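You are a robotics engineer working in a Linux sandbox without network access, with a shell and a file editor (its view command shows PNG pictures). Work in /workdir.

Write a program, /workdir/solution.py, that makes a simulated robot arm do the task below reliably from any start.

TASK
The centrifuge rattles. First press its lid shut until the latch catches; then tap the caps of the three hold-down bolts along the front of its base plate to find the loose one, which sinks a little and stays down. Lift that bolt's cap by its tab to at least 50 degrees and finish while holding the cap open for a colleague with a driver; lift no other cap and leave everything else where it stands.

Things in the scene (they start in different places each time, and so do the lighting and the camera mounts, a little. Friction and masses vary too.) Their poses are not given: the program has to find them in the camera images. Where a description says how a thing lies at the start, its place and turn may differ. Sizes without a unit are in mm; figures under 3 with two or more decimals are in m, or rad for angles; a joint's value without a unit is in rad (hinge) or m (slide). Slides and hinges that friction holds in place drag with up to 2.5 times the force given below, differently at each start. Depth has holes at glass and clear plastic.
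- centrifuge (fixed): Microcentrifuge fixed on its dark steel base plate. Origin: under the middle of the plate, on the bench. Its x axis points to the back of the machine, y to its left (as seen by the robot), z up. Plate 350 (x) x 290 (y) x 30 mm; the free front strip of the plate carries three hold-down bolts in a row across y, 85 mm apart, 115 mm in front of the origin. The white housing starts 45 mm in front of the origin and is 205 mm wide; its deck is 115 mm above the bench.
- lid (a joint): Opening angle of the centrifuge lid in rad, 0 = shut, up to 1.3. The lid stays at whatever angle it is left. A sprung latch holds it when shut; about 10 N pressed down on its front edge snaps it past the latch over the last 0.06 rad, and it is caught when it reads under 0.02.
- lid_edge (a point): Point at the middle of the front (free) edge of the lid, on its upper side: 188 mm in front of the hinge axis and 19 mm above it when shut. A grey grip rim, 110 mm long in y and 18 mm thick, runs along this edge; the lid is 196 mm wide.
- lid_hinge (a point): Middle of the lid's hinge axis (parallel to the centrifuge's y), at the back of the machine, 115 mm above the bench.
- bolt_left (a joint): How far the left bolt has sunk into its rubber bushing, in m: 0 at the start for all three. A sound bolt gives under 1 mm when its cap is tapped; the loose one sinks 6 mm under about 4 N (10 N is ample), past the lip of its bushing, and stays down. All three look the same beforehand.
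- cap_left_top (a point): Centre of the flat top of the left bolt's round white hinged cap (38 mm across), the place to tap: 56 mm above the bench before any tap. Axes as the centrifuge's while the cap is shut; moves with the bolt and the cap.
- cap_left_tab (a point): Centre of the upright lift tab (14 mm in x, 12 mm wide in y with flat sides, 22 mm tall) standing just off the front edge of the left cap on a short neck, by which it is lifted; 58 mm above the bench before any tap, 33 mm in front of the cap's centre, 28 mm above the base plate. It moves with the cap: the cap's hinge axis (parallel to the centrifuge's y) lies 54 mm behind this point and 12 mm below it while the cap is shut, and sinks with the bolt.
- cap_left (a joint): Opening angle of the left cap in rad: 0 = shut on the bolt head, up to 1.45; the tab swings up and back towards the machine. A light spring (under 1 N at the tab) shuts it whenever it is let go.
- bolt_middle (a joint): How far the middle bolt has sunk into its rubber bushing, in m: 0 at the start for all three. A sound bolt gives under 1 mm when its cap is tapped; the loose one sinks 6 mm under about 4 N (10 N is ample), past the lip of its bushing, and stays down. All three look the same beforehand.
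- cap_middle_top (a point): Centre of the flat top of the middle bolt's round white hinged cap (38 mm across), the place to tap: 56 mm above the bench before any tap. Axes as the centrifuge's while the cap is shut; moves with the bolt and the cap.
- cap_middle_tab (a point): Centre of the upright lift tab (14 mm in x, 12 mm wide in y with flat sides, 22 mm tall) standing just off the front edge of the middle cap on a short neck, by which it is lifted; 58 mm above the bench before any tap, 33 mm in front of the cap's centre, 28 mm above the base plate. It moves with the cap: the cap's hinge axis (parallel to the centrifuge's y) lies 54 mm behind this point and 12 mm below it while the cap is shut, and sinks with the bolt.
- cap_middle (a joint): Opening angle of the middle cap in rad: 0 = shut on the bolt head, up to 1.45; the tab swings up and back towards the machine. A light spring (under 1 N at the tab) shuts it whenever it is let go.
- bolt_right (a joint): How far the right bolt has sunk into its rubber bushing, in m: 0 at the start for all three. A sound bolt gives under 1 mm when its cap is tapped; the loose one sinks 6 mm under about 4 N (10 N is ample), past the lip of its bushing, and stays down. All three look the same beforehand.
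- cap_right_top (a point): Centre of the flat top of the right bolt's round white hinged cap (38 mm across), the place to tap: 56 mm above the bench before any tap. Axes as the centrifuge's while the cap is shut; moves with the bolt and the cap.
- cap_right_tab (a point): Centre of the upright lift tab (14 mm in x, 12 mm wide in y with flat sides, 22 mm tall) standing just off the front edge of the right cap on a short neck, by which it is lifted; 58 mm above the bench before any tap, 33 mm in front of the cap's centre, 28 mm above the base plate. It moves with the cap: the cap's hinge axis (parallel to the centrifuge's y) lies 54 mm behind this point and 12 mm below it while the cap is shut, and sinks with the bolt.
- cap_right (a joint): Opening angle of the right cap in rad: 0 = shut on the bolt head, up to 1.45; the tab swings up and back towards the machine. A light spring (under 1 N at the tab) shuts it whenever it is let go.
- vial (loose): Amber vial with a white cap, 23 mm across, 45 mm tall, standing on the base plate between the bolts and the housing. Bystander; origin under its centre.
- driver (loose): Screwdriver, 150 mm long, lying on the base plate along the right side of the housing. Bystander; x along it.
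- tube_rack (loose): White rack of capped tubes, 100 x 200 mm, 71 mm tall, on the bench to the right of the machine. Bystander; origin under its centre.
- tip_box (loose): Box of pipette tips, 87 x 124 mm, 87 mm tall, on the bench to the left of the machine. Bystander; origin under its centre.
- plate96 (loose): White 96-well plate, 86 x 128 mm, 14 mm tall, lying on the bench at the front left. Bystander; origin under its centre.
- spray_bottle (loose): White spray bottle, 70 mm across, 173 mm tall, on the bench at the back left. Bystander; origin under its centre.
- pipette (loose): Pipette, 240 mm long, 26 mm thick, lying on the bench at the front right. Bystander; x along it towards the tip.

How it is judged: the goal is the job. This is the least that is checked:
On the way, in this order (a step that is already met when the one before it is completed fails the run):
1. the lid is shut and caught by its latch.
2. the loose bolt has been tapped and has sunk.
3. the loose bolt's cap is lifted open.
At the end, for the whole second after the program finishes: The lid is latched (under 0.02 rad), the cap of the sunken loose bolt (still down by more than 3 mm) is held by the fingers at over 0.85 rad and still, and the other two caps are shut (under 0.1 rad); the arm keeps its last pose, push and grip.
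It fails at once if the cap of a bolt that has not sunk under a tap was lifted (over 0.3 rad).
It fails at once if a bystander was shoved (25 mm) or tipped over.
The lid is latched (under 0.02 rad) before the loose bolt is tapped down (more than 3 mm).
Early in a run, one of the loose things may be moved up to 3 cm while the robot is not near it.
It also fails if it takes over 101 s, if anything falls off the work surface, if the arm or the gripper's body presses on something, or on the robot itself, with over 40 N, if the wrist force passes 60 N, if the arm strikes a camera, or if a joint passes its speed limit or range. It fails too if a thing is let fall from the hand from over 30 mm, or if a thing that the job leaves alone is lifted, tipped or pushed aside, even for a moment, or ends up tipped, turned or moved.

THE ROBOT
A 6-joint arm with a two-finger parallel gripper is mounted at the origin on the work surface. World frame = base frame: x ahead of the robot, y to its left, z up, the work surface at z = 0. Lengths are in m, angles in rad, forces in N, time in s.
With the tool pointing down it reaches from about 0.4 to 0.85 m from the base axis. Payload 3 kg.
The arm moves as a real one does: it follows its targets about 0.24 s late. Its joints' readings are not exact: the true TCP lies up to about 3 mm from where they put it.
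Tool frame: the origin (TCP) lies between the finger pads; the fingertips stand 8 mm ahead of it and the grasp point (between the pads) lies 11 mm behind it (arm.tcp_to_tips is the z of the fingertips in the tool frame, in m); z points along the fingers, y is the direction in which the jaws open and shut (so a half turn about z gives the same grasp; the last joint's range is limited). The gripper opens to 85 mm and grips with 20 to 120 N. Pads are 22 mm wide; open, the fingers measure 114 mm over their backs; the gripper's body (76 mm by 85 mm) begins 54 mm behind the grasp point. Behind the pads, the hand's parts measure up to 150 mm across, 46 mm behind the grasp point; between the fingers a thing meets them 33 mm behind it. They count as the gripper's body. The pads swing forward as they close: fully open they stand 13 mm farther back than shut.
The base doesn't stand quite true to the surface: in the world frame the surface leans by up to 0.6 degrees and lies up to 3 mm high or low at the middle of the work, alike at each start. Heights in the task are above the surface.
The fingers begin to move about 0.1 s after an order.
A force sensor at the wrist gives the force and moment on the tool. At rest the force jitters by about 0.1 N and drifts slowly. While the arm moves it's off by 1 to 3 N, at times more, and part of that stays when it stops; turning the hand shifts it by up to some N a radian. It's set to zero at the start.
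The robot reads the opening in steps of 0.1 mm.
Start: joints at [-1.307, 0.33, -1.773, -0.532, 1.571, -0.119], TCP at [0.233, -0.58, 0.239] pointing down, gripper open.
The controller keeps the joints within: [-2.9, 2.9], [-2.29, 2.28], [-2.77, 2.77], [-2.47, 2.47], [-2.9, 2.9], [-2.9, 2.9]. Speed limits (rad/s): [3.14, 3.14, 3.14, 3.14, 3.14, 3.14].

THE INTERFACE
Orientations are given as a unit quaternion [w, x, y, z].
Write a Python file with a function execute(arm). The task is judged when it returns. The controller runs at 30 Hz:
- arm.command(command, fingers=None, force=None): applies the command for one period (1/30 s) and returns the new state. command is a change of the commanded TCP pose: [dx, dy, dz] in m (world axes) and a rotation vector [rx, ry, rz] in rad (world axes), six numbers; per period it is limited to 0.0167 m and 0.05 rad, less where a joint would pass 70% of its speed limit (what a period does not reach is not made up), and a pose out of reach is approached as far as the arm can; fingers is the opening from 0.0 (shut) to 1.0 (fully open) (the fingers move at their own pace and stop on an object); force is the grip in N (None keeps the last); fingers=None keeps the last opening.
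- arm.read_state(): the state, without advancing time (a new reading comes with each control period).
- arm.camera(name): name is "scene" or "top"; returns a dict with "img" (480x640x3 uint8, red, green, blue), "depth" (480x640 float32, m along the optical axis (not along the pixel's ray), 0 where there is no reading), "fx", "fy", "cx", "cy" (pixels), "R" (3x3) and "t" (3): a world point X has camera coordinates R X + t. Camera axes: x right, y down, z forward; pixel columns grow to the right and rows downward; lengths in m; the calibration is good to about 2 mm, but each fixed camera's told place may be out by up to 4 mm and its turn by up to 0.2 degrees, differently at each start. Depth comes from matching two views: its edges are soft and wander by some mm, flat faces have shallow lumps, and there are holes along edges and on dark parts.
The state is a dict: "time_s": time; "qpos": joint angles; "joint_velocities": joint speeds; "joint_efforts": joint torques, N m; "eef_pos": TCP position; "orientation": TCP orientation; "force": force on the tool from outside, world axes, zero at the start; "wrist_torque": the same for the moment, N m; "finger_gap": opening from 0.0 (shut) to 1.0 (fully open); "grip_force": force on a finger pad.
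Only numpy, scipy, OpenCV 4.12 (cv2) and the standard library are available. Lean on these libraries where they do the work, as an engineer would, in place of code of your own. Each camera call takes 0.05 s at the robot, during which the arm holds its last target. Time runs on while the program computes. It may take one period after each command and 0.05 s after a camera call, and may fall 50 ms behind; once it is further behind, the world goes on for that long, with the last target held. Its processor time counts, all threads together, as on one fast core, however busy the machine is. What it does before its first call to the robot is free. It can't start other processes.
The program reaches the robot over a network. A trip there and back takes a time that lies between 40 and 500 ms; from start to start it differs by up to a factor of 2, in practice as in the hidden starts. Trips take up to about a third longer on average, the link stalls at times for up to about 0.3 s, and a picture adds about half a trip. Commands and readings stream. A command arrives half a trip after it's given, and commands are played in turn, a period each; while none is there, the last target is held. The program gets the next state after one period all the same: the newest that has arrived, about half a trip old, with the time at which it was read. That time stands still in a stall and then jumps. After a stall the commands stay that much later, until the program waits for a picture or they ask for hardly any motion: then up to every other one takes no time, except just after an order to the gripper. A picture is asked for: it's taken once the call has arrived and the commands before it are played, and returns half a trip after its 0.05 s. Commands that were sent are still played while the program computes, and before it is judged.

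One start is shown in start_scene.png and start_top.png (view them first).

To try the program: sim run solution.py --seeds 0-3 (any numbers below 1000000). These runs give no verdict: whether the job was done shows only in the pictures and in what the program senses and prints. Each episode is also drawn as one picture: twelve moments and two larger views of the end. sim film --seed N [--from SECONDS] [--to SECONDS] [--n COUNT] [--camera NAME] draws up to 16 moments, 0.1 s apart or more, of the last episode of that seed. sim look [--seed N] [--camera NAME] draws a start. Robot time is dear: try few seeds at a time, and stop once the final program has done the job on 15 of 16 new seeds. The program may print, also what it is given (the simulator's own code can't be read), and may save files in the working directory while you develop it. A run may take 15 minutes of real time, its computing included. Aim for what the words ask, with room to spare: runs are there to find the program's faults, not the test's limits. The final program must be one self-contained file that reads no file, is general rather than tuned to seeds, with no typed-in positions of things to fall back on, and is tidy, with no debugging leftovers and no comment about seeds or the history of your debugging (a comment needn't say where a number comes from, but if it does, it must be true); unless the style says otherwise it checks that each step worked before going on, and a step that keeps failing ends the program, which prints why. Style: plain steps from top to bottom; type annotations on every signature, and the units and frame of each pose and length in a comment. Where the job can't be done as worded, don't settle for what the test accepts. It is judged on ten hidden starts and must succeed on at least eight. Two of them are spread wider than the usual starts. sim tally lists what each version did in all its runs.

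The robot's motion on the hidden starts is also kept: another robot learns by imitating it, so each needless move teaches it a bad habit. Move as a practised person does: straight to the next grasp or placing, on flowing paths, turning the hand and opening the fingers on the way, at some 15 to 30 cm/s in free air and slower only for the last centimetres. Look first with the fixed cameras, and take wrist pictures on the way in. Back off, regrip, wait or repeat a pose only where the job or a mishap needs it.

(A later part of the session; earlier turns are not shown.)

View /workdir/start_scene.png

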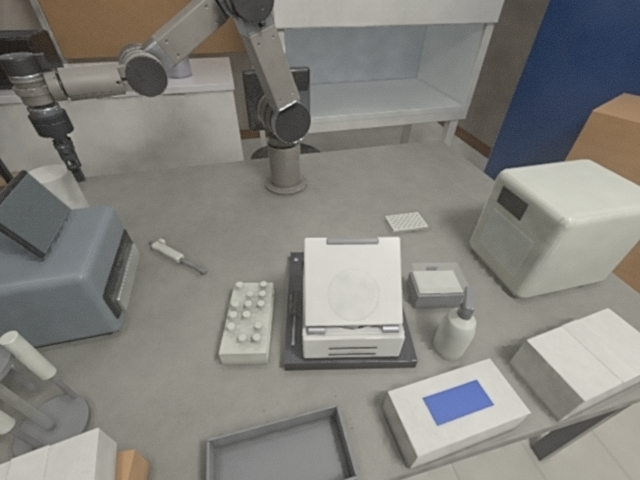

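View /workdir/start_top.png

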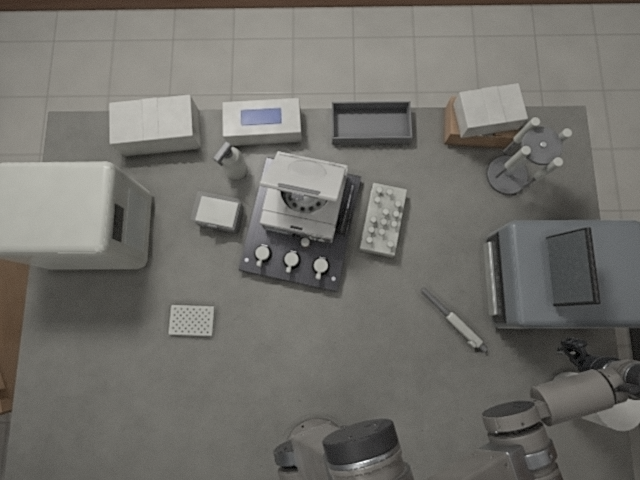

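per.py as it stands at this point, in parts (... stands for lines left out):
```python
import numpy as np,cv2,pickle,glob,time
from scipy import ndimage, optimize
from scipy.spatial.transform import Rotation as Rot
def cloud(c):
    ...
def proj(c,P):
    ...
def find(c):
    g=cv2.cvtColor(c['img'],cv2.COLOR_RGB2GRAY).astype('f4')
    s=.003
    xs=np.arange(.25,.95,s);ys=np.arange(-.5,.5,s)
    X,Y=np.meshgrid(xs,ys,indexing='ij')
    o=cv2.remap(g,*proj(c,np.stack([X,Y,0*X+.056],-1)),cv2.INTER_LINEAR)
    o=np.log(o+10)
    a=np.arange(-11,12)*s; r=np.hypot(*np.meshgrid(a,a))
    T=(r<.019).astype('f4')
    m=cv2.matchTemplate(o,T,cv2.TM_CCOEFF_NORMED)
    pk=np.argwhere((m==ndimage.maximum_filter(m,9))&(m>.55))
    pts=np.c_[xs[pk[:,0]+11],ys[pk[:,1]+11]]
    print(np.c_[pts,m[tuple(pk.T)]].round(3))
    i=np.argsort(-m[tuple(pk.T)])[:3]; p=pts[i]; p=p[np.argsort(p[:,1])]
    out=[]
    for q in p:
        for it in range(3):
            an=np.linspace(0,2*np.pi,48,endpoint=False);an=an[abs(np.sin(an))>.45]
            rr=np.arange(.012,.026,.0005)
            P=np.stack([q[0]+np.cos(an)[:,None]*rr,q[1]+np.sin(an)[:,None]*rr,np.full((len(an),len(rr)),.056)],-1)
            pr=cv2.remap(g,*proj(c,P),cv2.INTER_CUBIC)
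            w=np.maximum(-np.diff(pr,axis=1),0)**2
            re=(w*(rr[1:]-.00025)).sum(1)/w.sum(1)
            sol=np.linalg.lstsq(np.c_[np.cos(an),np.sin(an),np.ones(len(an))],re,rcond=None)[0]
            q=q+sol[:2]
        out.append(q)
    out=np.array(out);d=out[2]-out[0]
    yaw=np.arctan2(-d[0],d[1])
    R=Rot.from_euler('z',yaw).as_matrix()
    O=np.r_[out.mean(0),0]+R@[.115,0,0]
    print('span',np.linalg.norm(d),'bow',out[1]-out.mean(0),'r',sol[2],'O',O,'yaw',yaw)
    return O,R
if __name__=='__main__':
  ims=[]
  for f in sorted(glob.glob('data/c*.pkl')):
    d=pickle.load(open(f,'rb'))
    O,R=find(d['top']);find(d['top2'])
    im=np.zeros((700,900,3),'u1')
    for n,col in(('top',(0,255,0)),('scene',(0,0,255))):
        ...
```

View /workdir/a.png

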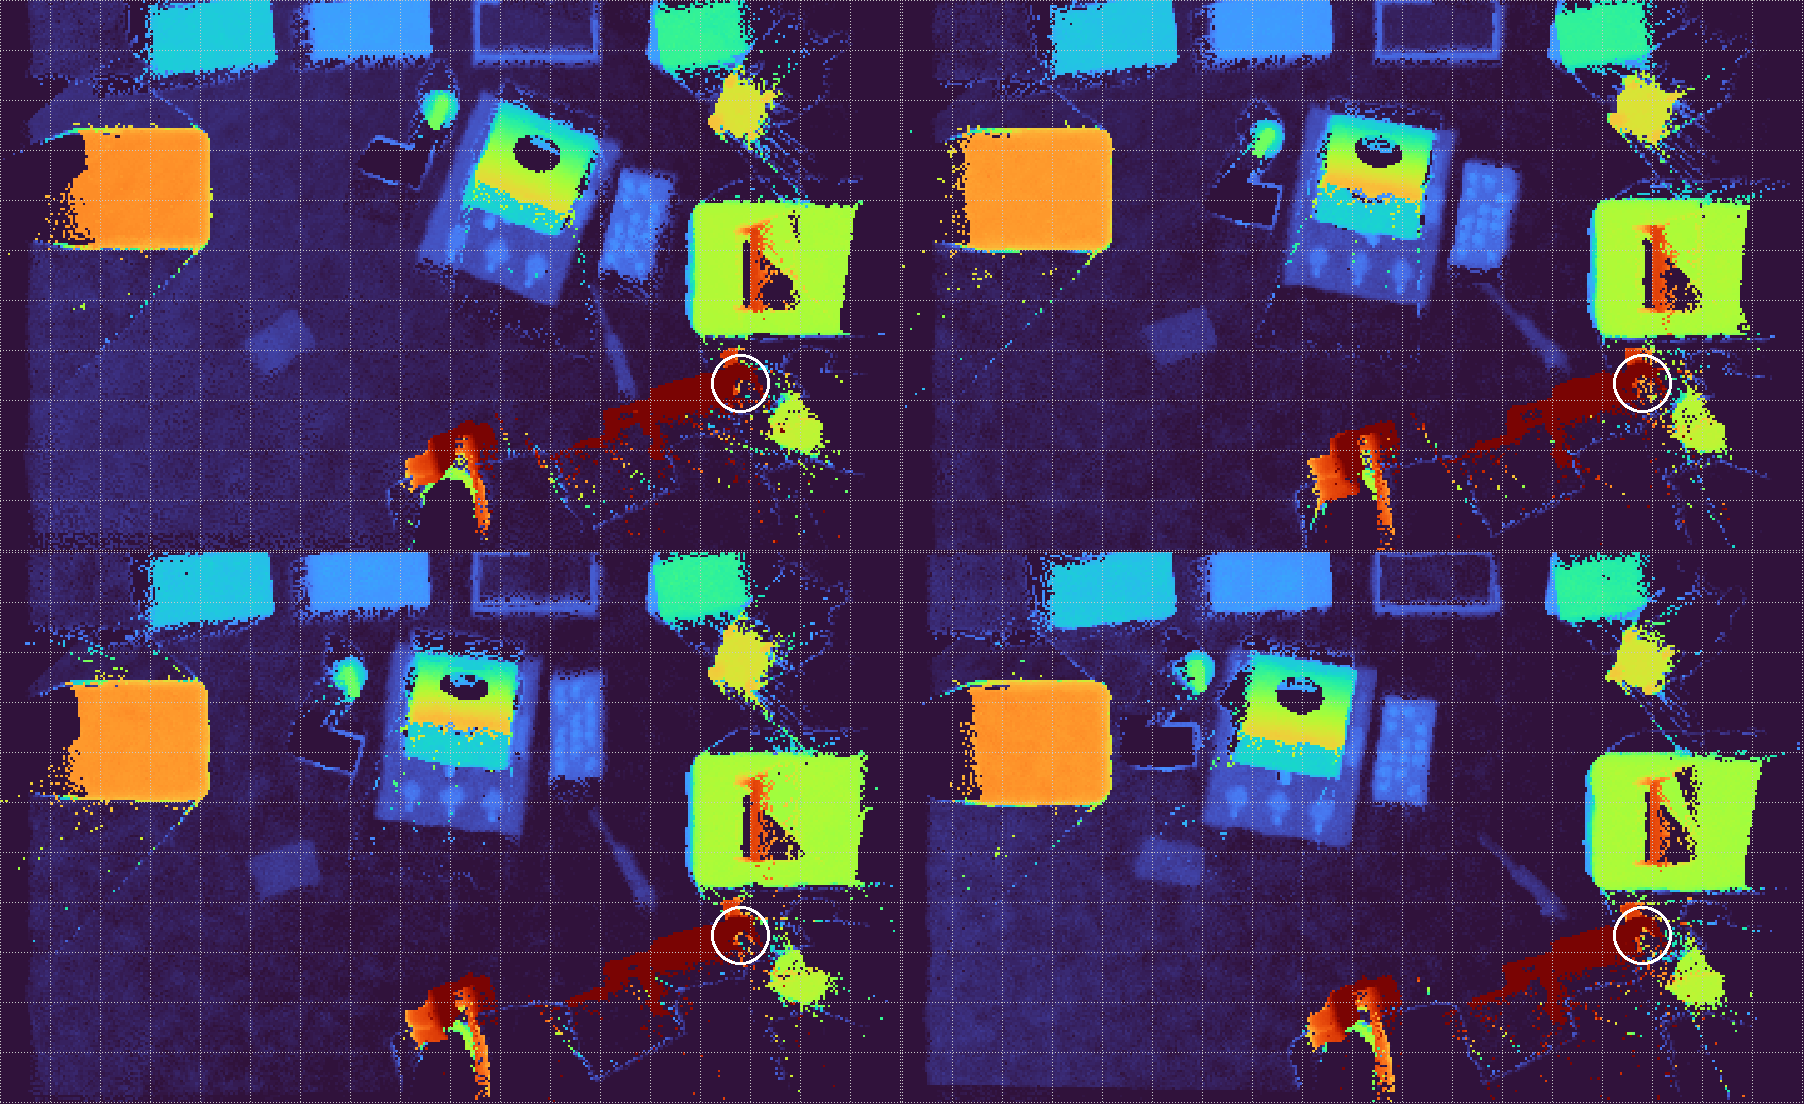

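```bash
cd /workdir; cat > exp.py <<'E'
import numpy as np,cv2,pickle,os
from scipy import ndimage
from scipy.interpolate import CubicSpline
from scipy.spatial.transform import Rotation as Rot
exec(open('/workdir/per.py').read().split("if __name__")[0].replace("    print(np.c_","    0 and print(np.c_"))
def execute(arm):
    s=arm.read_state(); log=[]; pics={}
    st={'p':s['eef_pos'].copy(),'R':Rot.from_quat(np.roll(s['orientation'],-1)),'s':s,'tag':'','n':0}
    top=arm.camera('top');sc=arm.camera('scene')
    O,R=find(top)
    L=((cloud(sc)-O)@R)[sc['depth']>0]
    k=L[(abs(L[:,1])<.085)&(L[:,2]>.165)&(abs(L[:,0])<.2)&(L[:,2]<.32)]
    dx,dz=.15-k[:,0],k[:,2]-.115; r=np.hypot(dx,dz)
    ang=np.median((np.arctan2(dz,dx)-np.arcsin(.017/r))[(r>.1)&(r<.17)]);print('ang',ang)
    def ori(t): return Rot.from_matrix(R)*Rot.from_euler('y',-t)*Rot.from_euler('x',np.pi)
    def step(p,Rr=None,f=None):
        Rr=Rr or st['R']
        s=arm.command(np.r_[p-st['p'],(Rr*st['R'].inv()).as_rotvec()],fingers=f,force=20)
        st.update(p=p,R=Rr,s=s,n=st['n']+1);log.append((st['tag'],(p-O)@R,(s['eef_pos']-O)@R,s['force']@R,s['time_s'],s))
    def go(pts,T,R1=None,f=None):
        P=np.array([st['p']]+[O+R@np.array(q) for q in pts]);u=np.r_[0,np.cumsum(np.linalg.norm(np.diff(P,axis=0),axis=1))];sp=CubicSpline(u/u[-1],P)
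        R0=st['R'];rv=((R1 or R0)*R0.inv()).as_rotvec();n=int(T*30)
        for i in range(1,n+1):
            a=.5-.5*np.cos(np.pi*i/n);step(sp(a),Rot.from_rotvec(rv*a)*R0,f)
    def hold(n,f=None):
        for i in range(n):step(st['p'],None,f)
    def lid(a,h=0):
        x,z=-.185,.019+h
        return np.array([.15+x*np.cos(a)+z*np.sin(a)+.011,0,.115-x*np.sin(a)+z*np.cos(a)+.008])
    def press(v,F,mx):
        f0=st['s']['force'][2];z0=st['p'][2]
        while st['s']['force'][2]-f0<F and z0-st['p'][2]<mx: step(st['p']-[0,0,v/30])
        hold(25)
    st['tag']='transit'
    mid=(np.array([.36,-.36,.33])-O)@R
    go([mid,lid(ang,.04)+[0,0,.01]],4,ori(0),0)
    st['tag']='lid'
    go([lid(a) for a in np.linspace(ang,.11,6)],2.5);hold(15)
    st['tag']='latch'
    go([lid(.1)+[-.002,0,0]],.2)
    press(.005,17,.03)
    st['tag']='mv'
    go([[-.05,0,.165],[-.11,-.06,.12],[-.115,-.085,.07]],2);hold(20)
    for y in(-.085,0,.085):
        st['tag']='tap%g'%y
        press(.004,10,.02)
        st['tag']='mv'
        if y<.08: go([[-.115,y+.01,.085],[-.115,y+.075,.085],[-.115,y+.085,.07]],1.2);hold(20)
    st['tag']='tilt'
    go([[-.13,.085,.11],[-.16,0,.11]],1.5,None,.4);hold(20)
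    pics['a']=arm.camera('top');pics['b']=arm.camera('scene')
    go([[-.161,0,.11]],2,ori(.6));hold(20)
    pics['c']=arm.camera('top');pics['d']=arm.camera('scene')
    pickle.dump((log,pics,O,R),open('/workdir/data/e_%d.pkl'%(O[0]*1000),'wb'))
E
sim run exp.py --seeds 0-1 --film; ls data pics
```

```text
seed 0: stopped at 28.82 s: the force at the wrist passed 60 N (28.82 s, 0.07 s of it while the program computed)
  peaks (forces smoothed over 0.04 s; joint_speed as a share of its limit): {'wrist_N': 60.05, 'joint_speed': 0.17}
  printed:
    span 0.1694406255698294 bow [ 3.71504667e-05 -1.21995793e-04] r 0.020177678083122756 O [ 0.60181939 -0.13353552  0.        ] yaw -0.3768238076145095
    ang 0.6560479234504661
seed 1: stopped at 12.69 s: the force at the wrist passed 60 N (12.69 s, 0.26 s of it while the program computed)
  peaks (forces smoothed over 0.04 s; joint_speed as a share of its limit): {'wrist_N': 60.11, 'joint_speed': 0.21}
  printed:
    span 0.1697646955826394 bow [-2.73307153e-05 -5.99493295e-05] r 0.020200989594036756 O [0.60822578 0.12737967 0.        ] yaw -0.16282662762558817
    ang 0.7056033800068584
seed 0 drawn, picture: /workdir/pics/film_8_0.png
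seed 1 drawn, picture: /workdir/pics/film_8_1.png
2 run
data:
c0_868.pkl
c1_870.pkl
c2_869.pkl
c3_871.pkl
c4_1475.pkl
c5_1472.pkl

pics:
film_8_0.png
film_8_1.png
```

View /workdir/pics/film_8_0.png

```bash
cd /workdir; python3 - <<'E'
s=open('exp.py').read()
s=s.replace("s['time_s'],s))","s['time_s'],s));pickle.dump(log[-1],fh);fh.flush()")
s=s.replace("    def ori(t)","    fh=open('/workdir/data/l_%d.pkl'%(O[0]*1000),'wb')\n    def ori(t)")
s=s.replace("press(.005,17,.03)","press(.003,12,.03)").replace("press(.004,10,.02)","press(.003,7,.02)")
open('exp.py','w').write(s)
E
cat > lg.py <<'E'
import pickle,sys,numpy as np
np.set_printoptions(precision=1,suppress=True,floatmode='fixed',linewidth=200)
def load(f):
    fh=open(f,'rb');L=[]
    while 1:
        try:L.append(pickle.load(fh))
        except Exception:return L
if __name__=='__main__':
  for i,l in enumerate(load(sys.argv[1])):
    if i%int(sys.argv[2])==0 and (len(sys.argv)<4 or any(l[0].startswith(a) for a in sys.argv[3:])):print(i,l[0],'%.2f'%l[4],l[1]*1e3,l[2]*1e3,l[3],'%.1f %.0f'%(l[5]['finger_gap']*85,l[5]['grip_force']))
E
sim run exp.py --seeds 0; python3 lg.py data/l_601.pkl 4
```

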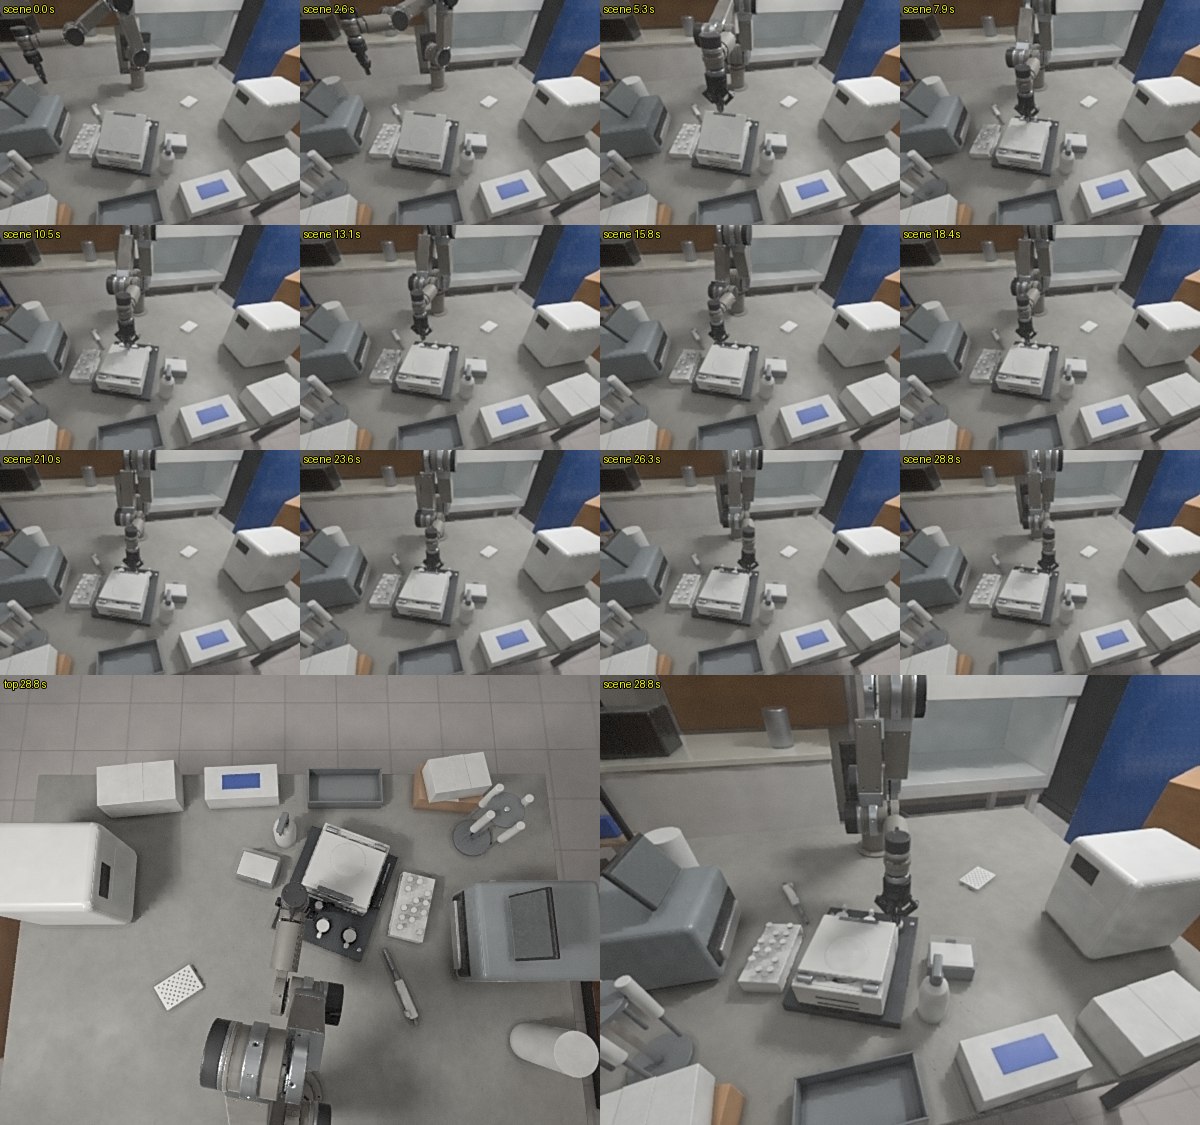

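```text
seed 0: ran (38.11 s, 0.33 s of it while the program computed)
  peaks (forces smoothed over 0.04 s; joint_speed as a share of its limit): {'wrist_N': 45.38, 'joint_speed': 0.42}
  printed:
    span 0.1694406255698294 bow [ 3.71504667e-05 -1.21995793e-04] r 0.020177678083122756 O [ 0.60181939 -0.13353552  0.        ] yaw -0.3768238076145095
    ang 0.6560479234504661
seed 0 drawn, picture: /workdir/pics/film_9_0.png
1 run
0 transit 0.90 [-178.4 -550.1  238.8] [-178.4 -550.2  238.7] [ 0.0 -0.0  0.1] 85.0 0
4 transit 1.04 [-178.5 -547.6  240.1] [-178.4 -550.2  238.7] [-0.0 -0.1  0.1] 85.0 0
8 transit 1.18 [-178.7 -541.9  243.3] [-178.4 -550.2  238.7] [ 0.1 -0.2 -0.2] 81.6 0
12 transit 1.29 [-178.8 -532.8  248.0] [-178.4 -550.3  239.1] [ 0.0 -0.6 -0.0] 66.0 0
16 transit 1.45 [-178.9 -520.7  254.2] [-178.9 -549.2  243.3] [-0.2 -0.6 -0.3] 42.4 0
20 transit 1.58 [-178.7 -505.7  261.7] [-179.1 -543.0  245.2] [-0.3  0.1 -0.1] 21.5 0
24 transit 1.72 [-178.0 -488.0  270.1] [-178.9 -533.9  249.2] [-0.2  0.5 -0.5] 1.2 0
28 transit 1.84 [-176.7 -467.8  279.1] [-178.7 -522.7  254.5] [-0.2 -0.3 -0.4] 0.0 0
32 transit 1.98 [-174.5 -445.3  288.4] [-178.3 -508.6  261.3] [-0.1 -0.7 -0.2] 0.0 0
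36 transit 2.08 [-171.4 -421.0  297.6] [-177.8 -496.4  267.1] [-0.5 -0.5 -0.4] 0.0 0
40 transit 2.22 [-167.0 -395.1  306.5] [-176.5 -476.5  276.1] [-1.3 -1.3 -0.1] 0.0 0
44 transit 2.34 [-161.3 -367.9  314.7] [-174.7 -456.8  284.6] [-0.6  0.4 -0.4] 0.0 0
48 transit 2.48 [-154.1 -339.8  321.9] [-171.7 -432.2  294.3] [-1.1 -0.8 -0.6] 0.0 0
52 transit 2.64 [-145.4 -311.1  328.0] [-166.9 -402.4  304.9] [-0.9 -0.5 -0.3] 0.0 0
56 transit 2.77 [-135.2 -282.2  332.6] [-161.4 -375.7  313.1] [-0.8  0.3 -1.4] 0.0 0
60 transit 2.90 [-123.6 -253.3  335.8] [-155.1 -349.9  320.0] [-0.7 -1.0  0.3] 0.0 0
64 transit 3.04 [-110.6 -224.8  337.5] [-146.6 -319.7  326.3] [-1.7 -0.6  1.2] 0.0 0
68 transit 3.18 [ -96.5 -197.1  337.7] [-137.8 -288.4  328.4] [-1.6 -1.3 -0.3] 0.0 0
72 transit 3.31 [ -81.5 -170.3  336.4] [-128.3 -261.3  330.2] [-0.6 -1.4 -0.6] 0.0 0
76 transit 3.44 [ -65.8 -144.8  333.9] [-116.2 -233.0  335.9] [-2.3 -1.0  1.3] 0.0 0
80 transit 3.58 [ -49.8 -120.7  330.3] [-102.9 -205.4  337.4] [-1.7 -1.3 -0.2] 0.0 0
84 transit 3.72 [-33.8 -98.4 325.8] [ -88.4 -176.9  335.8] [-2.5 -1.6 -0.1] 0.0 0
88 transit 3.84 [-18.2 -78.0 320.8] [ -75.3 -152.7  332.7] [-2.1 -0.7  0.1] 0.0 0
92 transit 3.98 [ -3.4 -59.7 315.5] [ -58.6 -127.2  329.7] [-3.4 -1.3  0.8] 0.0 0
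96 transit 4.12 [ 10.2 -43.7 310.2] [ -42.9 -104.8  325.8] [-1.7 -2.0  0.1] 0.0 0
100 transit 4.24 [ 22.3 -30.0 305.2] [-28.5 -85.3 321.5] [-2.2 -1.9  0.6] 0.0 0
104 transit 4.37 [ 32.5 -18.8 300.7] [-14.6 -67.7 316.9] [-3.6 -1.6 -0.6] 0.0 0
108 transit 4.52 [ 40.6 -10.1 297.1] [  0.8 -48.9 311.3] [-2.7 -1.5 -0.5] 0.0 0
112 transit 4.65 [ 46.4  -4.1 294.5] [ 13.9 -34.7 306.8] [-2.4 -1.6 -0.5] 0.0 0
116 transit 4.78 [ 49.7  -0.8 292.9] [ 26.8 -23.0 302.8] [-3.0 -2.3 -0.3] 0.0 0
120 lid 4.92 [ 50.4   0.0 292.5] [ 36.5 -13.7 298.8] [-2.5 -1.6  0.1] 0.0 0
124 lid 5.03 [ 50.0   0.0 290.9] [ 42.7  -7.7 296.2] [-2.5 -1.9 -0.3] 0.0 0
128 lid 5.17 [ 49.0   0.0 287.1] [ 47.3  -3.2 294.3] [-3.0 -2.7 -0.3] 0.0 0
132 lid 5.32 [ 47.1   0.0 281.7] [ 49.3  -1.2 293.1] [-2.8 -1.9 -0.5] 0.0 0
136 lid 5.44 [ 43.9   0.0 274.9] [ 50.4  -0.5 292.6] [-3.2 -2.1 -0.0] 0.0 0
140 lid 5.58 [ 39.2   0.0 267.3] [ 51.3  -0.2 291.8] [-3.1 -2.1  0.6] 0.0 0
144 lid 5.70 [ 33.0   0.0 259.2] [ 48.8  -0.2 285.7] [-2.7 -2.2  0.2] 0.0 0
148 lid 5.84 [ 25.7   0.0 250.5] [ 45.1  -0.2 277.2] [-2.3 -2.1 -0.2] 0.0 0
152 lid 5.98 [ 17.7   0.0 241.4] [ 40.1  -0.2 266.6] [-2.6 -1.4  0.7] 0.0 0
156 lid 6.11 [ 10.0  -0.0 231.6] [ 34.4  -0.2 258.0] [-2.8 -1.7 -0.1] 0.0 0
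160 lid 6.24 [  3.1  -0.0 221.2] [ 27.6  -0.2 251.2] [-3.3 -2.3  0.2] 0.0 0
164 lid 6.34 [ -3.0  -0.0 210.6] [ 22.3  -0.2 245.1] [-2.6 -2.0  3.5] 0.0 1
168 lid 6.50 [ -8.2   0.0 200.3] [ 13.5  -0.1 234.3] [-4.4 -2.3  3.9] -0.0 2
172 lid 6.63 [-12.3   0.0 190.5] [  6.3  -0.1 224.2] [-4.2 -1.5  4.0] -0.0 1
176 lid 6.78 [-15.4   0.0 181.8] [ -0.7  -0.1 213.8] [-0.2 -1.8  1.0] 0.0 1
180 lid 6.90 [-17.7   0.0 174.3] [ -5.2  -0.2 207.6] [-0.4 -1.9  2.3] 0.0 1
184 lid 7.04 [-19.3   0.0 168.5] [-10.0  -0.2 197.1] [-4.6 -2.0  3.8] 0.0 1
188 lid 7.17 [-20.3   0.0 164.5] [-13.8  -0.1 186.7] [-5.1 -1.3  3.4] -0.0 1
192 lid 7.28 [-20.7   0.0 162.5] [-16.0  -0.1 179.6] [-4.5 -1.3  2.8] -0.0 1
196 lid 7.42 [-20.8   0.0 162.2] [-18.2  -0.1 172.3] [-5.5 -1.3  2.9] 0.0 1
200 lid 7.58 [-20.8   0.0 162.2] [-19.7  -0.1 167.0] [-4.8 -0.8  2.4] 0.0 1
204 lid 7.70 [-20.8   0.0 162.2] [-20.3  -0.0 164.6] [-4.8 -0.9  2.5] 0.0 1
208 lid 7.85 [-20.8   0.0 162.2] [-20.6  -0.0 163.3] [-4.5 -0.9  2.7] 0.0 1
212 latch 7.96 [-22.0   0.0 161.3] [-20.6  -0.0 163.0] [-4.5 -0.9  2.7] 0.0 1
216 latch 8.11 [-23.2   0.0 160.3] [-20.7  -0.0 162.9] [-4.3 -0.8  2.7] 0.0 1
220 latch 8.25 [-23.2   0.0 159.9] [-20.9  -0.0 162.7] [-1.6 -1.1  2.3] 0.0 1
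224 latch 8.38 [-23.2   0.0 159.5] [-21.8  -0.1 161.8] [-0.7 -2.1  1.8] 0.0 1
228 latch 8.49 [-23.2   0.0 159.1] [-22.5  -0.1 161.1] [-0.7 -1.8  1.9] 0.0 1
232 latch 8.65 [-23.2   0.0 158.7] [-22.9  -0.1 160.8] [-0.7 -2.0  1.7] 0.0 1
236 latch 8.78 [-23.2   0.0 158.3] [-22.9  -0.1 160.5] [-0.8 -1.6  2.0] 0.0 1
240 latch 8.88 [-23.2   0.0 157.9] [-23.1  -0.1 159.8] [-1.0 -1.7  1.7] 0.0 1
244 latch 9.04 [-23.2   0.0 157.5] [-23.1  -0.1 159.2] [-2.1 -1.7  2.2] 0.0 1
248 latch 9.18 [-23.2   0.0 157.1] [-23.2  -0.1 158.8] [-3.0 -1.7  2.4] 0.0 1
252 latch 9.28 [-23.2   0.0 156.7] [-23.2  -0.1 158.5] [-3.7 -1.6  2.8] 0.0 1
256 latch 9.43 [-23.2   0.0 156.3] [-23.2  -0.1 158.0] [-4.9 -1.6  2.8] 0.0 1
260 latch 9.57 [-23.2   0.0 155.9] [-23.2  -0.1 157.6] [-5.0 -1.7  2.8] 0.0 1
264 latch 9.72 [-23.2   0.0 155.5] [-23.1  -0.1 157.3] [-5.3 -2.1  2.7] 0.0 1
268 latch 9.85 [-23.2   0.0 155.1] [-23.1  -0.1 156.9] [-4.9 -2.0  2.9] 0.0 1
272 latch 9.97 [-23.2   0.0 154.7] [-23.1  -0.1 156.6] [-5.2 -2.2  2.9] -0.0 1
276 latch 10.12 [-23.2   0.0 154.3] [-23.1  -0.1 156.2] [-4.9 -1.9  2.8] -0.0 1
280 latch 10.23 [-23.2   0.0 153.9] [-23.1  -0.1 155.8] [-5.3 -2.0  2.9] -0.0 1
284 latch 10.38 [-23.2   0.0 153.5] [-23.1  -0.1 155.4] [-5.3 -2.0  2.8] -0.0 1
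288 latch 10.49 [-23.2   0.0 153.1] [-23.1  -0.1 155.1] [-5.1 -2.0  2.8] -0.0 1
292 latch 10.65 [-23.2   0.0 152.7] [-23.1  -0.1 154.6] [-5.1 -1.9  3.0] -0.0 1
296 latch 10.78 [-23.2   0.0 152.3] [-23.1  -0.2 154.2] [-4.7 -0.8  2.8] 0.0 1
300 latch 10.91 [-23.2   0.0 151.9] [-23.1  -0.2 153.8] [-4.8 -0.8  2.9] 0.0 1
304 latch 11.05 [-23.2   0.0 151.5] [-23.1  -0.2 153.4] [-4.9 -1.0  2.7] 0.0 1
308 latch 11.18 [-23.2   0.0 151.1] [-23.1  -0.2 153.0] [-5.3 -1.3  2.4] 0.0 1
312 latch 11.32 [-23.2   0.0 150.7] [-23.1  -0.2 152.6] [-5.6 -1.8  2.5] 0.0 1
316 latch 11.45 [-23.2   0.0 150.3] [-23.1  -0.2 152.2] [-5.8 -1.7  2.9] 0.0 1
320 latch 11.56 [-23.2   0.0 149.9] [-23.1  -0.2 151.9] [-7.2 -1.6  4.6] 0.0 2
324 latch 11.71 [-23.2   0.0 149.5] [-23.1  -0.2 151.6] [-10.0  -1.6   7.6] 0.0 4
328 latch 11.85 [-23.2   0.0 149.1] [-23.0  -0.2 151.3] [-11.8  -1.7  10.0] 0.0 5
332 latch 11.97 [-23.2   0.0 148.7] [-23.0  -0.2 150.9] [-13.5  -1.6  11.4] -0.0 6
336 latch 12.11 [-23.2   0.0 148.4] [-23.0  -0.2 150.7] [-17.6  -1.6  15.6] -0.0 7
340 latch 12.22 [-23.2   0.0 148.4] [-23.0  -0.2 150.5] [-21.4  -1.5  19.3] -0.0 9
344 latch 12.37 [-23.2   0.0 148.4] [-22.9  -0.2 150.2] [-15.0  -1.3  12.8] -0.0 6
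348 latch 12.51 [-23.2   0.0 148.4] [-22.9  -0.2 149.5] [-10.3  -1.1   7.6] -0.0 4
352 latch 12.64 [-23.2   0.0 148.4] [-22.9  -0.2 149.3] [-9.6 -1.4  7.2] -0.0 3
356 latch 12.76 [-23.2   0.0 148.4] [-22.9  -0.2 149.3] [-9.4 -1.5  7.1] -0.0 3
360 latch 12.89 [-23.2   0.0 148.4] [-22.9  -0.2 149.3] [-9.6 -1.4  7.2] -0.0 3
364 mv 13.04 [-24.9   0.5 150.1] [-22.9  -0.2 149.3] [-9.7 -1.4  7.3] -0.0 3
368 mv 13.17 [-30.0   1.7 154.6] [-22.9  -0.2 149.3] [-9.8 -1.3  7.3] -0.0 3
372 mv 13.31 [-38.3   2.1 160.3] [-23.1  -0.2 149.1] [-1.1 -1.1 10.5] -0.0 5
376 mv 13.45 [-49.0   0.3 164.8] [-25.3  -0.3 148.6] [-2.0 -1.4  1.5] -0.0 1
380 mv 13.57 [-61.6  -5.0 165.9] [-30.1   0.4 152.9] [-2.5 -2.1 -0.6] 0.0 0
384 mv 13.72 [-74.8 -14.2 162.5] [-38.9   0.7 159.4] [-3.1 -1.6 -0.4] 0.0 0
388 mv 13.82 [-87.5 -26.7 154.0] [-47.2   0.4 163.1] [-3.2 -2.4 -0.0] 0.0 0
392 mv 13.96 [-98.7 -40.9 141.4] [-61.0  -1.7 162.8] [-4.2 -2.2  0.6] 0.0 0
396 mv 14.10 [-107.3  -54.8  126.4] [-74.1 -10.1 159.9] [-3.3 -1.4  1.3] 0.0 0
400 mv 14.24 [-113.0  -66.7  110.9] [-86.9 -22.2 151.8] [-3.1 -2.0 -0.0] 0.0 0
404 mv 14.38 [-116.0  -75.5   96.6] [-97.2 -36.2 143.0] [-2.4 -2.6  0.9] 0.0 0
408 mv 14.50 [-116.7  -81.0   85.0] [-104.4  -47.8  131.8] [-3.1 -1.2  0.7] 0.0 0
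412 mv 14.65 [-116.2  -83.7   76.6] [-111.0  -60.8  115.5] [-3.2 -2.3  0.0] 0.0 0
416 mv 14.78 [-115.4  -84.8   71.6] [-114.2  -69.1  102.8] [-2.7 -2.0  0.8] 0.0 0
420 mv 14.88 [-115.0  -85.0   70.0] [-115.5  -73.9   94.0] [-2.7 -2.6 -0.7] 0.0 0
424 mv 15.04 [-115.0  -85.0   70.0] [-115.6  -79.3   82.5] [-3.4 -2.3 -0.1] 0.0 0
428 mv 15.18 [-115.0  -85.0   70.0] [-115.3  -82.5   75.9] [-3.1 -1.8  0.0] 0.0 0
432 mv 15.28 [-115.0  -85.0   70.0] [-115.3  -83.8   73.1] [-2.8 -1.9 -0.2] 0.0 0
436 mv 15.43 [-115.0  -85.0   70.0] [-115.2  -84.8   71.2] [-2.9 -2.0 -0.2] 0.0 0
440 mv 15.57 [-115.0  -85.0   70.0] [-115.2  -85.2   70.7] [-2.9 -2.2  0.0] 0.0 0
444 tap-0.085 15.72 [-115.0  -85.0   69.6] [-115.2  -85.3   70.5] [-2.7 -1.8 -0.1] 0.0 0
448 tap-0.085 15.85 [-115.0  -85.0   69.2] [-115.2  -85.3   70.4] [-2.9 -1.8 -0.1] 0.0 0
452 tap-0.085 15.97 [-115.0  -85.0   68.8] [-115.2  -85.3   70.3] [-3.0 -1.7 -0.1] 0.0 0
456 tap-0.085 16.12 [-115.0  -85.0   68.4] [-115.1  -85.3   70.0] [-2.9 -1.7 -0.1] 0.0 0
460 tap-0.085 16.24 [-115.0  -85.0   68.0] [-115.1  -85.3   69.7] [-2.9 -1.9 -0.0] 0.0 0
464 tap-0.085 16.38 [-115.0  -85.0   67.6] [-115.1  -85.3   69.3] [-3.2 -2.0  0.1] 0.0 0
468 tap-0.085 16.50 [-115.0  -85.0   67.2] [-115.0  -85.3   69.0] [-2.9 -1.7 -0.1] 0.0 0
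472 tap-0.085 16.62 [-115.0  -85.0   66.8] [-115.0  -85.3   68.6] [-3.0 -1.7 -0.1] 0.0 0
476 tap-0.085 16.77 [-115.0  -85.0   66.4] [-115.0  -85.3   68.3] [-3.1 -1.7 -0.1] 0.0 0
480 tap-0.085 16.91 [-115.0  -85.0   66.0] [-114.9  -85.3   67.9] [-2.8 -1.8 -0.1] 0.0 0
484 tap-0.085 17.04 [-115.0  -85.0   65.6] [-114.9  -85.3   67.5] [-2.9 -2.1  0.2] 0.0 0
488 tap-0.085 17.16 [-115.0  -85.0   65.2] [-114.9  -85.3   67.2] [-3.0 -1.8  0.2] 0.0 0
492 tap-0.085 17.30 [-115.0  -85.0   64.8] [-114.9  -85.3   66.8] [-3.0 -2.0 -0.1] 0.0 0
496 tap-0.085 17.45 [-115.0  -85.0   64.4] [-114.8  -85.4   66.4] [-3.0 -2.2 -0.1] 0.0 0
500 tap-0.085 17.58 [-115.0  -85.0   64.0] [-114.8  -85.4   66.0] [-3.0 -2.2 -0.3] 0.0 0
504 tap-0.085 17.71 [-115.0  -85.0   63.6] [-114.8  -85.4   65.6] [-3.3 -2.3 -0.3] 0.0 0
508 tap-0.085 17.84 [-115.0  -85.0   63.2] [-114.8  -85.4   65.2] [-3.2 -1.9 -0.2] 0.0 0
512 tap-0.085 17.94 [-115.0  -85.0   62.8] [-114.7  -85.4   64.9] [-3.1 -1.9 -0.1] 0.0 0
516 tap-0.085 18.11 [-115.0  -85.0   62.4] [-114.7  -85.4   64.5] [-3.0 -1.9 -0.0] 0.0 0
520 tap-0.085 18.22 [-115.0  -85.0   62.0] [-114.7  -85.4   64.1] [-3.0 -2.1 -0.1] 0.0 0
524 tap-0.085 18.37 [-115.0  -85.0   61.6] [-114.7  -85.4   63.7] [-2.9 -2.2  0.1] 0.0 0
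528 tap-0.085 18.51 [-115.0  -85.0   61.2] [-114.7  -85.4   63.3] [-3.2 -1.9  0.8] 0.0 0
532 tap-0.085 18.65 [-115.0  -85.0   60.8] [-114.5  -85.3   63.1] [-8.3 -2.5  7.3] -0.0 4
536 tap-0.085 18.77 [-115.0  -85.0   60.8] [-114.5  -85.3   62.8] [-10.8  -2.6  10.2] -0.0 5
540 tap-0.085 18.92 [-115.0  -85.0   60.8] [-114.4  -85.3   62.6] [-15.7  -1.9  16.5] -0.0 8
544 tap-0.085 19.04 [-115.0  -85.0   60.8] [-114.3  -85.3   62.4] [-19.8  -1.3  21.3] -0.0 11
548 tap-0.085 19.18 [-115.0  -85.0   60.8] [-114.4  -85.3   62.4] [-17.3  -1.6  23.2] -0.0 12
552 tap-0.085 19.32 [-115.0  -85.0   60.8] [-114.3  -85.3   62.3] [-17.9  -1.4  24.0] -0.0 12
556 tap-0.085 19.45 [-115.0  -85.0   60.8] [-114.3  -85.3   62.3] [-18.3  -1.4  24.4] -0.0 12
560 mv 19.57 [-115.0  -85.0   63.0] [-114.3  -85.3   62.3] [-18.2  -1.4  24.6] -0.0 12
564 mv 19.71 [-115.0  -83.8   71.6] [-114.3  -85.3   62.3] [-18.4  -1.3  24.6] -0.0 12
568 mv 19.83 [-115.0  -77.1   83.0] [-114.3  -85.3   62.3] [-18.3  -1.3  24.5] -0.0 12
572 mv 19.98 [-115.0  -62.4   92.3] [-114.8  -85.2   63.6] [-2.8 -2.2 -0.5] -0.0 0
576 mv 20.12 [-115.0  -42.0   95.6] [-116.0  -85.0   70.4] [-2.6 -2.6 -0.4] 0.0 0
580 mv 20.24 [-115.0  -22.2   92.0] [-117.5  -78.3   79.1] [-3.3 -2.9 -0.2] 0.0 0
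584 mv 20.38 [-115.0   -8.5   83.6] [-116.4  -62.6   88.5] [-2.5 -2.2  0.2] 0.0 0
588 mv 20.51 [-115.0   -1.9   74.9] [-115.4  -45.0   92.2] [-3.3 -2.4 -0.2] 0.0 0
592 mv 20.64 [-115.0   -0.1   70.2] [-114.9  -26.9   92.3] [-2.1 -2.3  0.4] 0.0 0
596 mv 20.75 [-115.0   -0.0   70.0] [-115.2  -15.5   86.8] [-3.7 -2.1 -0.4] 0.0 0
600 mv 20.89 [-115.0   -0.0   70.0] [-115.1   -6.4   78.7] [-2.6 -2.1 -0.5] 0.0 0
604 mv 21.03 [-115.0   -0.0   70.0] [-115.1   -2.3   73.5] [-3.1 -1.8 -0.2] 0.0 0
608 mv 21.18 [-115.0   -0.0   70.0] [-115.0   -0.8   71.5] [-3.0 -1.9  0.2] 0.0 0
612 mv 21.28 [-115.0   -0.0   70.0] [-115.0   -0.5   71.0] [-3.1 -1.6  0.2] 0.0 0
616 tap0 21.44 [-115.0   -0.0   69.7] [-114.9   -0.3   70.7] [-3.2 -1.8  0.3] 0.0 0
620 tap0 21.57 [-115.0   -0.0   69.3] [-114.9   -0.2   70.6] [-3.1 -1.7  0.1] 0.0 0
624 tap0 21.71 [-115.0   -0.0   68.9] [-114.9   -0.2   70.5] [-3.1 -1.8 -0.0] 0.0 0
628 tap0 21.83 [-115.0   -0.0   68.5] [-114.9   -0.2   70.3] [-3.0 -1.5  0.2] 0.0 0
632 tap0 21.96 [-115.0   -0.0   68.1] [-114.9   -0.2   70.0] [-3.0 -1.5  0.1] 0.0 0
636 tap0 22.12 [-115.0   -0.0   67.7] [-114.8   -0.2   69.6] [-2.9 -1.8  0.1] 0.0 0
640 tap0 22.15 [-115.0   -0.0   67.3] [-114.8   -0.2   69.5] [-3.2 -1.7 -0.0] 0.0 0
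644 tap0 22.38 [-115.0   -0.0   66.9] [-114.8   -0.2   68.8] [-3.0 -1.5  0.1] 0.0 0
648 tap0 22.49 [-115.0   -0.0   66.5] [-114.7   -0.2   68.6] [-3.1 -1.7  0.0] 0.0 0
652 tap0 22.62 [-115.0   -0.0   66.1] [-114.7   -0.2   68.4] [-3.0 -1.9  0.1] 0.0 0
656 tap0 22.77 [-115.0   -0.0   65.7] [-114.7   -0.2   68.1] [-3.0 -1.8  0.1] 0.0 0
660 tap0 22.91 [-115.0   -0.0   65.3] [-114.7   -0.2   67.8] [-3.1 -1.6  0.2] 0.0 0
664 tap0 23.03 [-115.0   -0.0   64.9] [-114.7   -0.2   67.4] [-3.0 -1.9  0.2] 0.0 0
668 tap0 23.17 [-115.0   -0.0   64.5] [-114.6   -0.2   67.0] [-3.0 -1.9 -0.0] 0.0 0
672 tap0 23.30 [-115.0   -0.0   64.1] [-114.6   -0.2   66.6] [-3.0 -1.8  0.1] 0.0 0
676 tap0 23.45 [-115.0   -0.0   63.7] [-114.6   -0.2   66.2] [-3.2 -1.9  0.1] 0.0 0
680 tap0 23.54 [-115.0   -0.0   63.3] [-114.6   -0.2   65.9] [-3.0 -1.7  0.1] 0.0 0
684 tap0 23.71 [-115.0   -0.0   62.9] [-114.5   -0.2   65.5] [-3.1 -2.1  0.1] 0.0 0
688 tap0 23.81 [-115.0   -0.0   62.5] [-114.5   -0.2   65.2] [-2.9 -1.9  0.0] 0.0 0
692 tap0 23.94 [-115.0   -0.0   62.1] [-114.5   -0.2   64.8] [-2.7 -1.8  0.1] 0.0 0
696 tap0 24.06 [-115.0   -0.0   61.7] [-114.5   -0.2   64.4] [-3.0 -2.0 -0.4] 0.0 0
700 tap0 24.06 [-115.0   -0.0   61.3] [-114.5   -0.2   64.4] [-3.0 -2.0 -0.4] 0.0 0
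704 tap0 24.38 [-115.0   -0.0   61.0] [-114.3   -0.1   63.7] [-8.5 -1.8  7.8] -0.0 4
708 tap0 24.50 [-115.0   -0.0   61.0] [-114.3   -0.1   63.4] [-9.5 -2.0  8.6] -0.0 4
712 tap0 24.63 [-115.0   -0.0   61.0] [-114.3   -0.1   63.1] [-9.9 -1.5  8.9] -0.0 4
716 tap0 24.76 [-115.0   -0.0   61.0] [-114.3   -0.1   62.7] [-10.6  -1.6   9.1] -0.0 5
720 tap0 24.91 [-115.0   -0.0   61.0] [-114.3   -0.1   62.3] [-10.5  -1.6   9.0] -0.0 4
724 tap0 25.04 [-115.0   -0.0   61.0] [-114.2   -0.1   62.2] [-10.8  -1.7   9.5] -0.0 5
728 tap0 25.18 [-115.0   -0.0   61.0] [-114.3   -0.1   62.1] [-10.4  -1.6   8.2] -0.0 4
732 mv 25.30 [-115.0    0.0   64.8] [-114.3   -0.1   62.1] [-9.3 -1.5  7.5] -0.0 4
736 mv 25.43 [-115.0    2.3   74.5] [-114.3   -0.1   62.1] [-9.3 -1.5  7.3] -0.0 4
740 mv 25.57 [-115.0   11.0   85.8] [-114.3   -0.1   62.1] [-9.2 -1.4  7.5] -0.0 4
744 mv 25.70 [-115.0   27.5   93.8] [-114.9    0.3   65.0] [-3.3 -2.5 -0.1] 0.0 0
748 mv 25.78 [-115.0   48.3   95.3] [-115.9    1.8   69.4] [-3.1 -1.8 -0.1] 0.0 0
752 mv 25.98 [-115.0   67.0   90.2] [-116.1   12.4   83.0] [-3.7 -2.0  0.4] 0.0 0
756 mv 26.10 [-115.0   78.8   81.3] [-115.4   20.8   89.6] [-2.7 -1.9  0.8] 0.0 0
760 mv 26.25 [-115.0   83.9   73.2] [-115.1   30.2   93.4] [-3.0 -2.9  0.4] 0.0 0
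764 mv 26.36 [-115.0   85.0   70.0] [-114.5   42.0   95.4] [-2.8 -3.1 -0.5] 0.0 0
768 mv 26.52 [-115.0   85.0   70.0] [-114.7   60.9   92.3] [-3.1 -1.1  0.3] 0.0 0
772 mv 26.61 [-115.0   85.0   70.0] [-115.4   69.7   86.4] [-3.4 -1.5  0.6] 0.0 0
776 mv 26.78 [-115.0   85.0   70.0] [-115.2   80.0   76.9] [-3.1 -2.4 -0.3] 0.0 0
780 mv 26.89 [-115.0   85.0   70.0] [-115.2   82.7   73.4] [-3.3 -1.6 -0.4] 0.0 0
784 mv 26.92 [-115.0   85.0   70.0] [-115.1   83.1   72.9] [-3.1 -1.7 -0.4] 0.0 0
788 tap0.085 27.18 [-115.0   85.0   69.6] [-115.0   84.6   70.8] [-2.9 -1.8 -0.1] 0.0 0
792 tap0.085 27.32 [-115.0   85.0   69.2] [-114.9   84.8   70.7] [-2.8 -1.7 -0.2] 0.0 0
796 tap0.085 27.42 [-115.0   85.0   68.8] [-114.9   84.8   70.6] [-2.8 -1.8 -0.1] 0.0 0
800 tap0.085 27.55 [-115.0   85.0   68.4] [-114.9   84.8   70.4] [-2.9 -1.7 -0.1] 0.0 0
804 tap0.085 27.70 [-115.0   85.0   68.0] [-114.9   84.9   70.1] [-2.9 -1.8 -0.2] 0.0 0
808 tap0.085 27.85 [-115.0   85.0   67.6] [-114.9   84.9   69.7] [-3.2 -2.0 -0.0] 0.0 0
812 tap0.085 27.97 [-115.0   85.0   67.2] [-114.8   84.9   69.4] [-3.1 -2.1 -0.2] 0.0 0
816 tap0.085 28.11 [-115.0   85.0   66.8] [-114.8   84.9   69.0] [-3.1 -1.9 -0.1] 0.0 0
820 tap0.085 28.24 [-115.0   85.0   66.4] [-114.8   84.9   68.6] [-3.2 -2.0 -0.2] 0.0 0
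824 tap0.085 28.34 [-115.0   85.0   66.0] [-114.8   84.9   68.3] [-3.1 -1.8  0.1] 0.0 0
828 tap0.085 28.42 [-115.0   85.0   65.6] [-114.7   84.9   68.1] [-3.2 -1.9  0.2] 0.0 0
832 tap0.085 28.42 [-115.0   85.0   65.2] [-114.7   84.9   68.1] [-3.2 -1.9  0.2] 0.0 0
836 tap0.085 28.77 [-115.0   85.0   64.8] [-114.7   84.9   67.1] [-3.0 -1.6 -0.0] 0.0 0
840 tap0.085 28.92 [-115.0   85.0   64.4] [-114.7   84.9   66.9] [-3.0 -1.8 -0.0] 0.0 0
844 tap0.085 29.02 [-115.0   85.0   64.0] [-114.6   84.9   66.7] [-2.8 -1.6  0.3] 0.0 0
848 tap0.085 29.17 [-115.0   85.0   63.6] [-114.6   84.9   66.3] [-2.8 -2.0  0.0] 0.0 0
852 tap0.085 29.31 [-115.0   85.0   63.2] [-114.6   84.9   65.9] [-3.0 -1.9  0.1] 0.0 0
856 tap0.085 29.41 [-115.0   85.0   62.8] [-114.6   84.9   65.6] [-2.9 -2.1  0.2] 0.0 0
860 tap0.085 29.57 [-115.0   85.0   62.4] [-114.5   84.7   65.2] [-3.1 -2.0 -0.0] 0.0 0
864 tap0.085 29.71 [-115.0   85.0   62.0] [-114.5   84.7   64.8] [-3.1 -1.8  0.4] 0.0 0
868 tap0.085 29.84 [-115.0   85.0   61.6] [-114.4   84.7   64.5] [-7.2 -2.0  6.0] -0.0 3
872 tap0.085 29.98 [-115.0   85.0   61.5] [-114.3   84.8   64.2] [-10.6  -2.2  10.4] -0.0 5
876 tap0.085 30.12 [-115.0   85.0   61.5] [-114.2   84.8   64.1] [-15.8  -3.2  16.8] -0.0 8
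880 tap0.085 30.15 [-115.0   85.0   61.5] [-114.2   84.8   64.0] [-16.7  -3.1  17.9] -0.0 9
884 tap0.085 30.38 [-115.0   85.0   61.5] [-114.0   84.9   63.7] [-25.9  -4.5  28.8] 0.0 15
888 tap0.085 30.51 [-115.0   85.0   61.5] [-113.9   84.9   63.6] [-29.2  -5.3  32.5] 0.0 16
892 tap0.085 30.65 [-115.0   85.0   61.5] [-113.9   84.9   63.6] [-30.6  -5.4  34.3] 0.0 17
896 tilt 30.77 [-115.2   85.2   62.4] [-113.8   84.9   63.5] [-31.1  -5.5  34.8] 0.0 18
900 tilt 30.88 [-116.7   86.8   69.2] [-113.8   84.9   63.5] [-31.3  -5.7  35.0] 0.0 18
904 tilt 31.03 [-119.7   88.8   81.1] [-113.7   84.8   63.6] [-17.7  -9.5  31.1] 2.2 16
908 tilt 31.18 [-124.0   89.1   95.3] [-113.0   82.8   64.1] [ -3.2 -13.0  12.1] 23.0 6
912 tilt 31.30 [-129.4   85.7  108.7] [-114.5   85.2   68.3] [-3.1 -1.3 -1.1] 34.0 0
916 tilt 31.45 [-135.4   77.2  118.5] [-117.9   87.5   80.8] [-3.4 -2.2  0.1] 34.0 0
920 tilt 31.58 [-141.7   63.5  123.3] [-121.6   87.5   94.0] [-3.3 -2.0 -0.4] 34.0 0
924 tilt 31.71 [-147.8   46.2  123.1] [-127.0   86.3  105.7] [-3.5 -1.8 -0.1] 34.0 0
928 tilt 31.82 [-153.1   28.0  119.4] [-132.3   82.4  114.0] [-2.3 -0.9  0.2] 34.0 0
932 tilt 31.82 [-157.1   12.3  114.6] [-132.3   82.4  114.0] [-2.3 -0.9  0.2] 34.0 0
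936 tilt 32.10 [-159.5    2.4  110.9] [-145.5   53.8  121.6] [-3.3 -2.1 -0.2] 34.0 0
940 tilt 32.23 [-160.0   -0.0  110.0] [-149.3   44.5  120.9] [-3.1 -1.5 -0.4] 34.0 0
944 tilt 32.37 [-160.0   -0.0  110.0] [-152.2   31.1  119.4] [-3.0 -2.0  0.4] 34.0 0
948 tilt 32.51 [-160.0   -0.0  110.0] [-155.4   16.8  116.7] [-2.8 -1.5 -0.4] 34.0 0
952 tilt 32.64 [-160.0   -0.0  110.0] [-157.1    7.1  115.6] [-3.0 -2.5  0.9] 34.0 0
956 tilt 32.77 [-160.0   -0.0  110.0] [-158.5    2.4  113.4] [-2.9 -1.9  0.6] 34.0 0
960 tilt 33.49 [-160.0   -0.0  110.0] [-159.9   -0.2  110.6] [-3.0 -1.6  0.2] 34.0 0
964 tilt 33.63 [-160.0   -0.0  110.0] [-159.9   -0.2  110.6] [-3.0 -1.6  0.1] 34.0 0
968 tilt 33.77 [-160.1   -0.0  110.0] [-159.9   -0.2  110.6] [-2.9 -1.6  0.1] 34.0 0
972 tilt 33.90 [-160.1   -0.0  110.0] [-159.9   -0.2  110.6] [-2.6 -1.9  0.4] 34.0 0
976 tilt 34.03 [-160.2   -0.0  110.0] [-159.9   -0.2  110.5] [-2.9 -2.0  0.3] 34.0 0
980 tilt 34.17 [-160.3   -0.0  110.0] [-159.8   -0.2  110.4] [-3.0 -2.0 -0.1] 34.0 0
984 tilt 34.30 [-160.4   -0.0  110.0] [-159.7   -0.2  110.2] [-2.9 -1.8 -0.4] 34.0 0
988 tilt 34.39 [-160.5   -0.0  110.0] [-159.5   -0.2  110.0] [-2.9 -2.2 -0.5] 34.0 0
992 tilt 34.57 [-160.6   -0.0  110.0] [-159.1   -0.4  109.6] [-3.4 -1.9 -0.2] 34.0 0
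996 tilt 34.67 [-160.7    0.0  110.0] [-159.0   -1.0  109.7] [-3.1 -1.5 -0.3] 34.0 0
1000 tilt 34.83 [-160.8    0.0  110.0] [-159.2   -1.6  109.8] [-2.6 -1.3 -0.5] 34.0 0
1004 tilt 34.96 [-160.9   -0.0  110.0] [-158.7   -2.2  109.8] [-2.5 -2.0 -1.2] 34.0 0
1008 tilt 35.11 [-160.9   -0.0  110.0] [-158.3   -2.8  109.8] [-1.9 -1.7 -1.3] 34.0 0
1012 tilt 35.22 [-161.0   -0.0  110.0] [-157.6   -2.5  110.6] [-2.7 -2.1 -1.3] 34.0 0
1016 tilt 35.37 [-161.0   -0.0  110.0] [-155.1   -0.9  114.3] [-2.4 -1.8 -1.2] 34.0 0
1020 tilt 35.50 [-161.0   -0.0  110.0] [-147.0    1.7  121.0] [-2.6 -2.5 -1.1] 34.0 0
1024 tilt 35.64 [-161.0   -0.0  110.0] [-138.4    5.5  127.9] [-1.9 -1.6 -2.1] 34.0 0
1028 tilt 35.77 [-161.0   -0.0  110.0] [-133.0    8.0  132.1] [-1.9 -1.9 -2.4] 34.0 0
1032 tilt 35.90 [-161.0   -0.0  110.0] [-129.7    9.5  134.5] [-2.2 -2.0 -1.5] 34.0 0
1036 tilt 36.02 [-161.0   -0.0  110.0] [-128.3   10.1  135.5] [-2.1 -2.2 -1.3] 34.0 0
```

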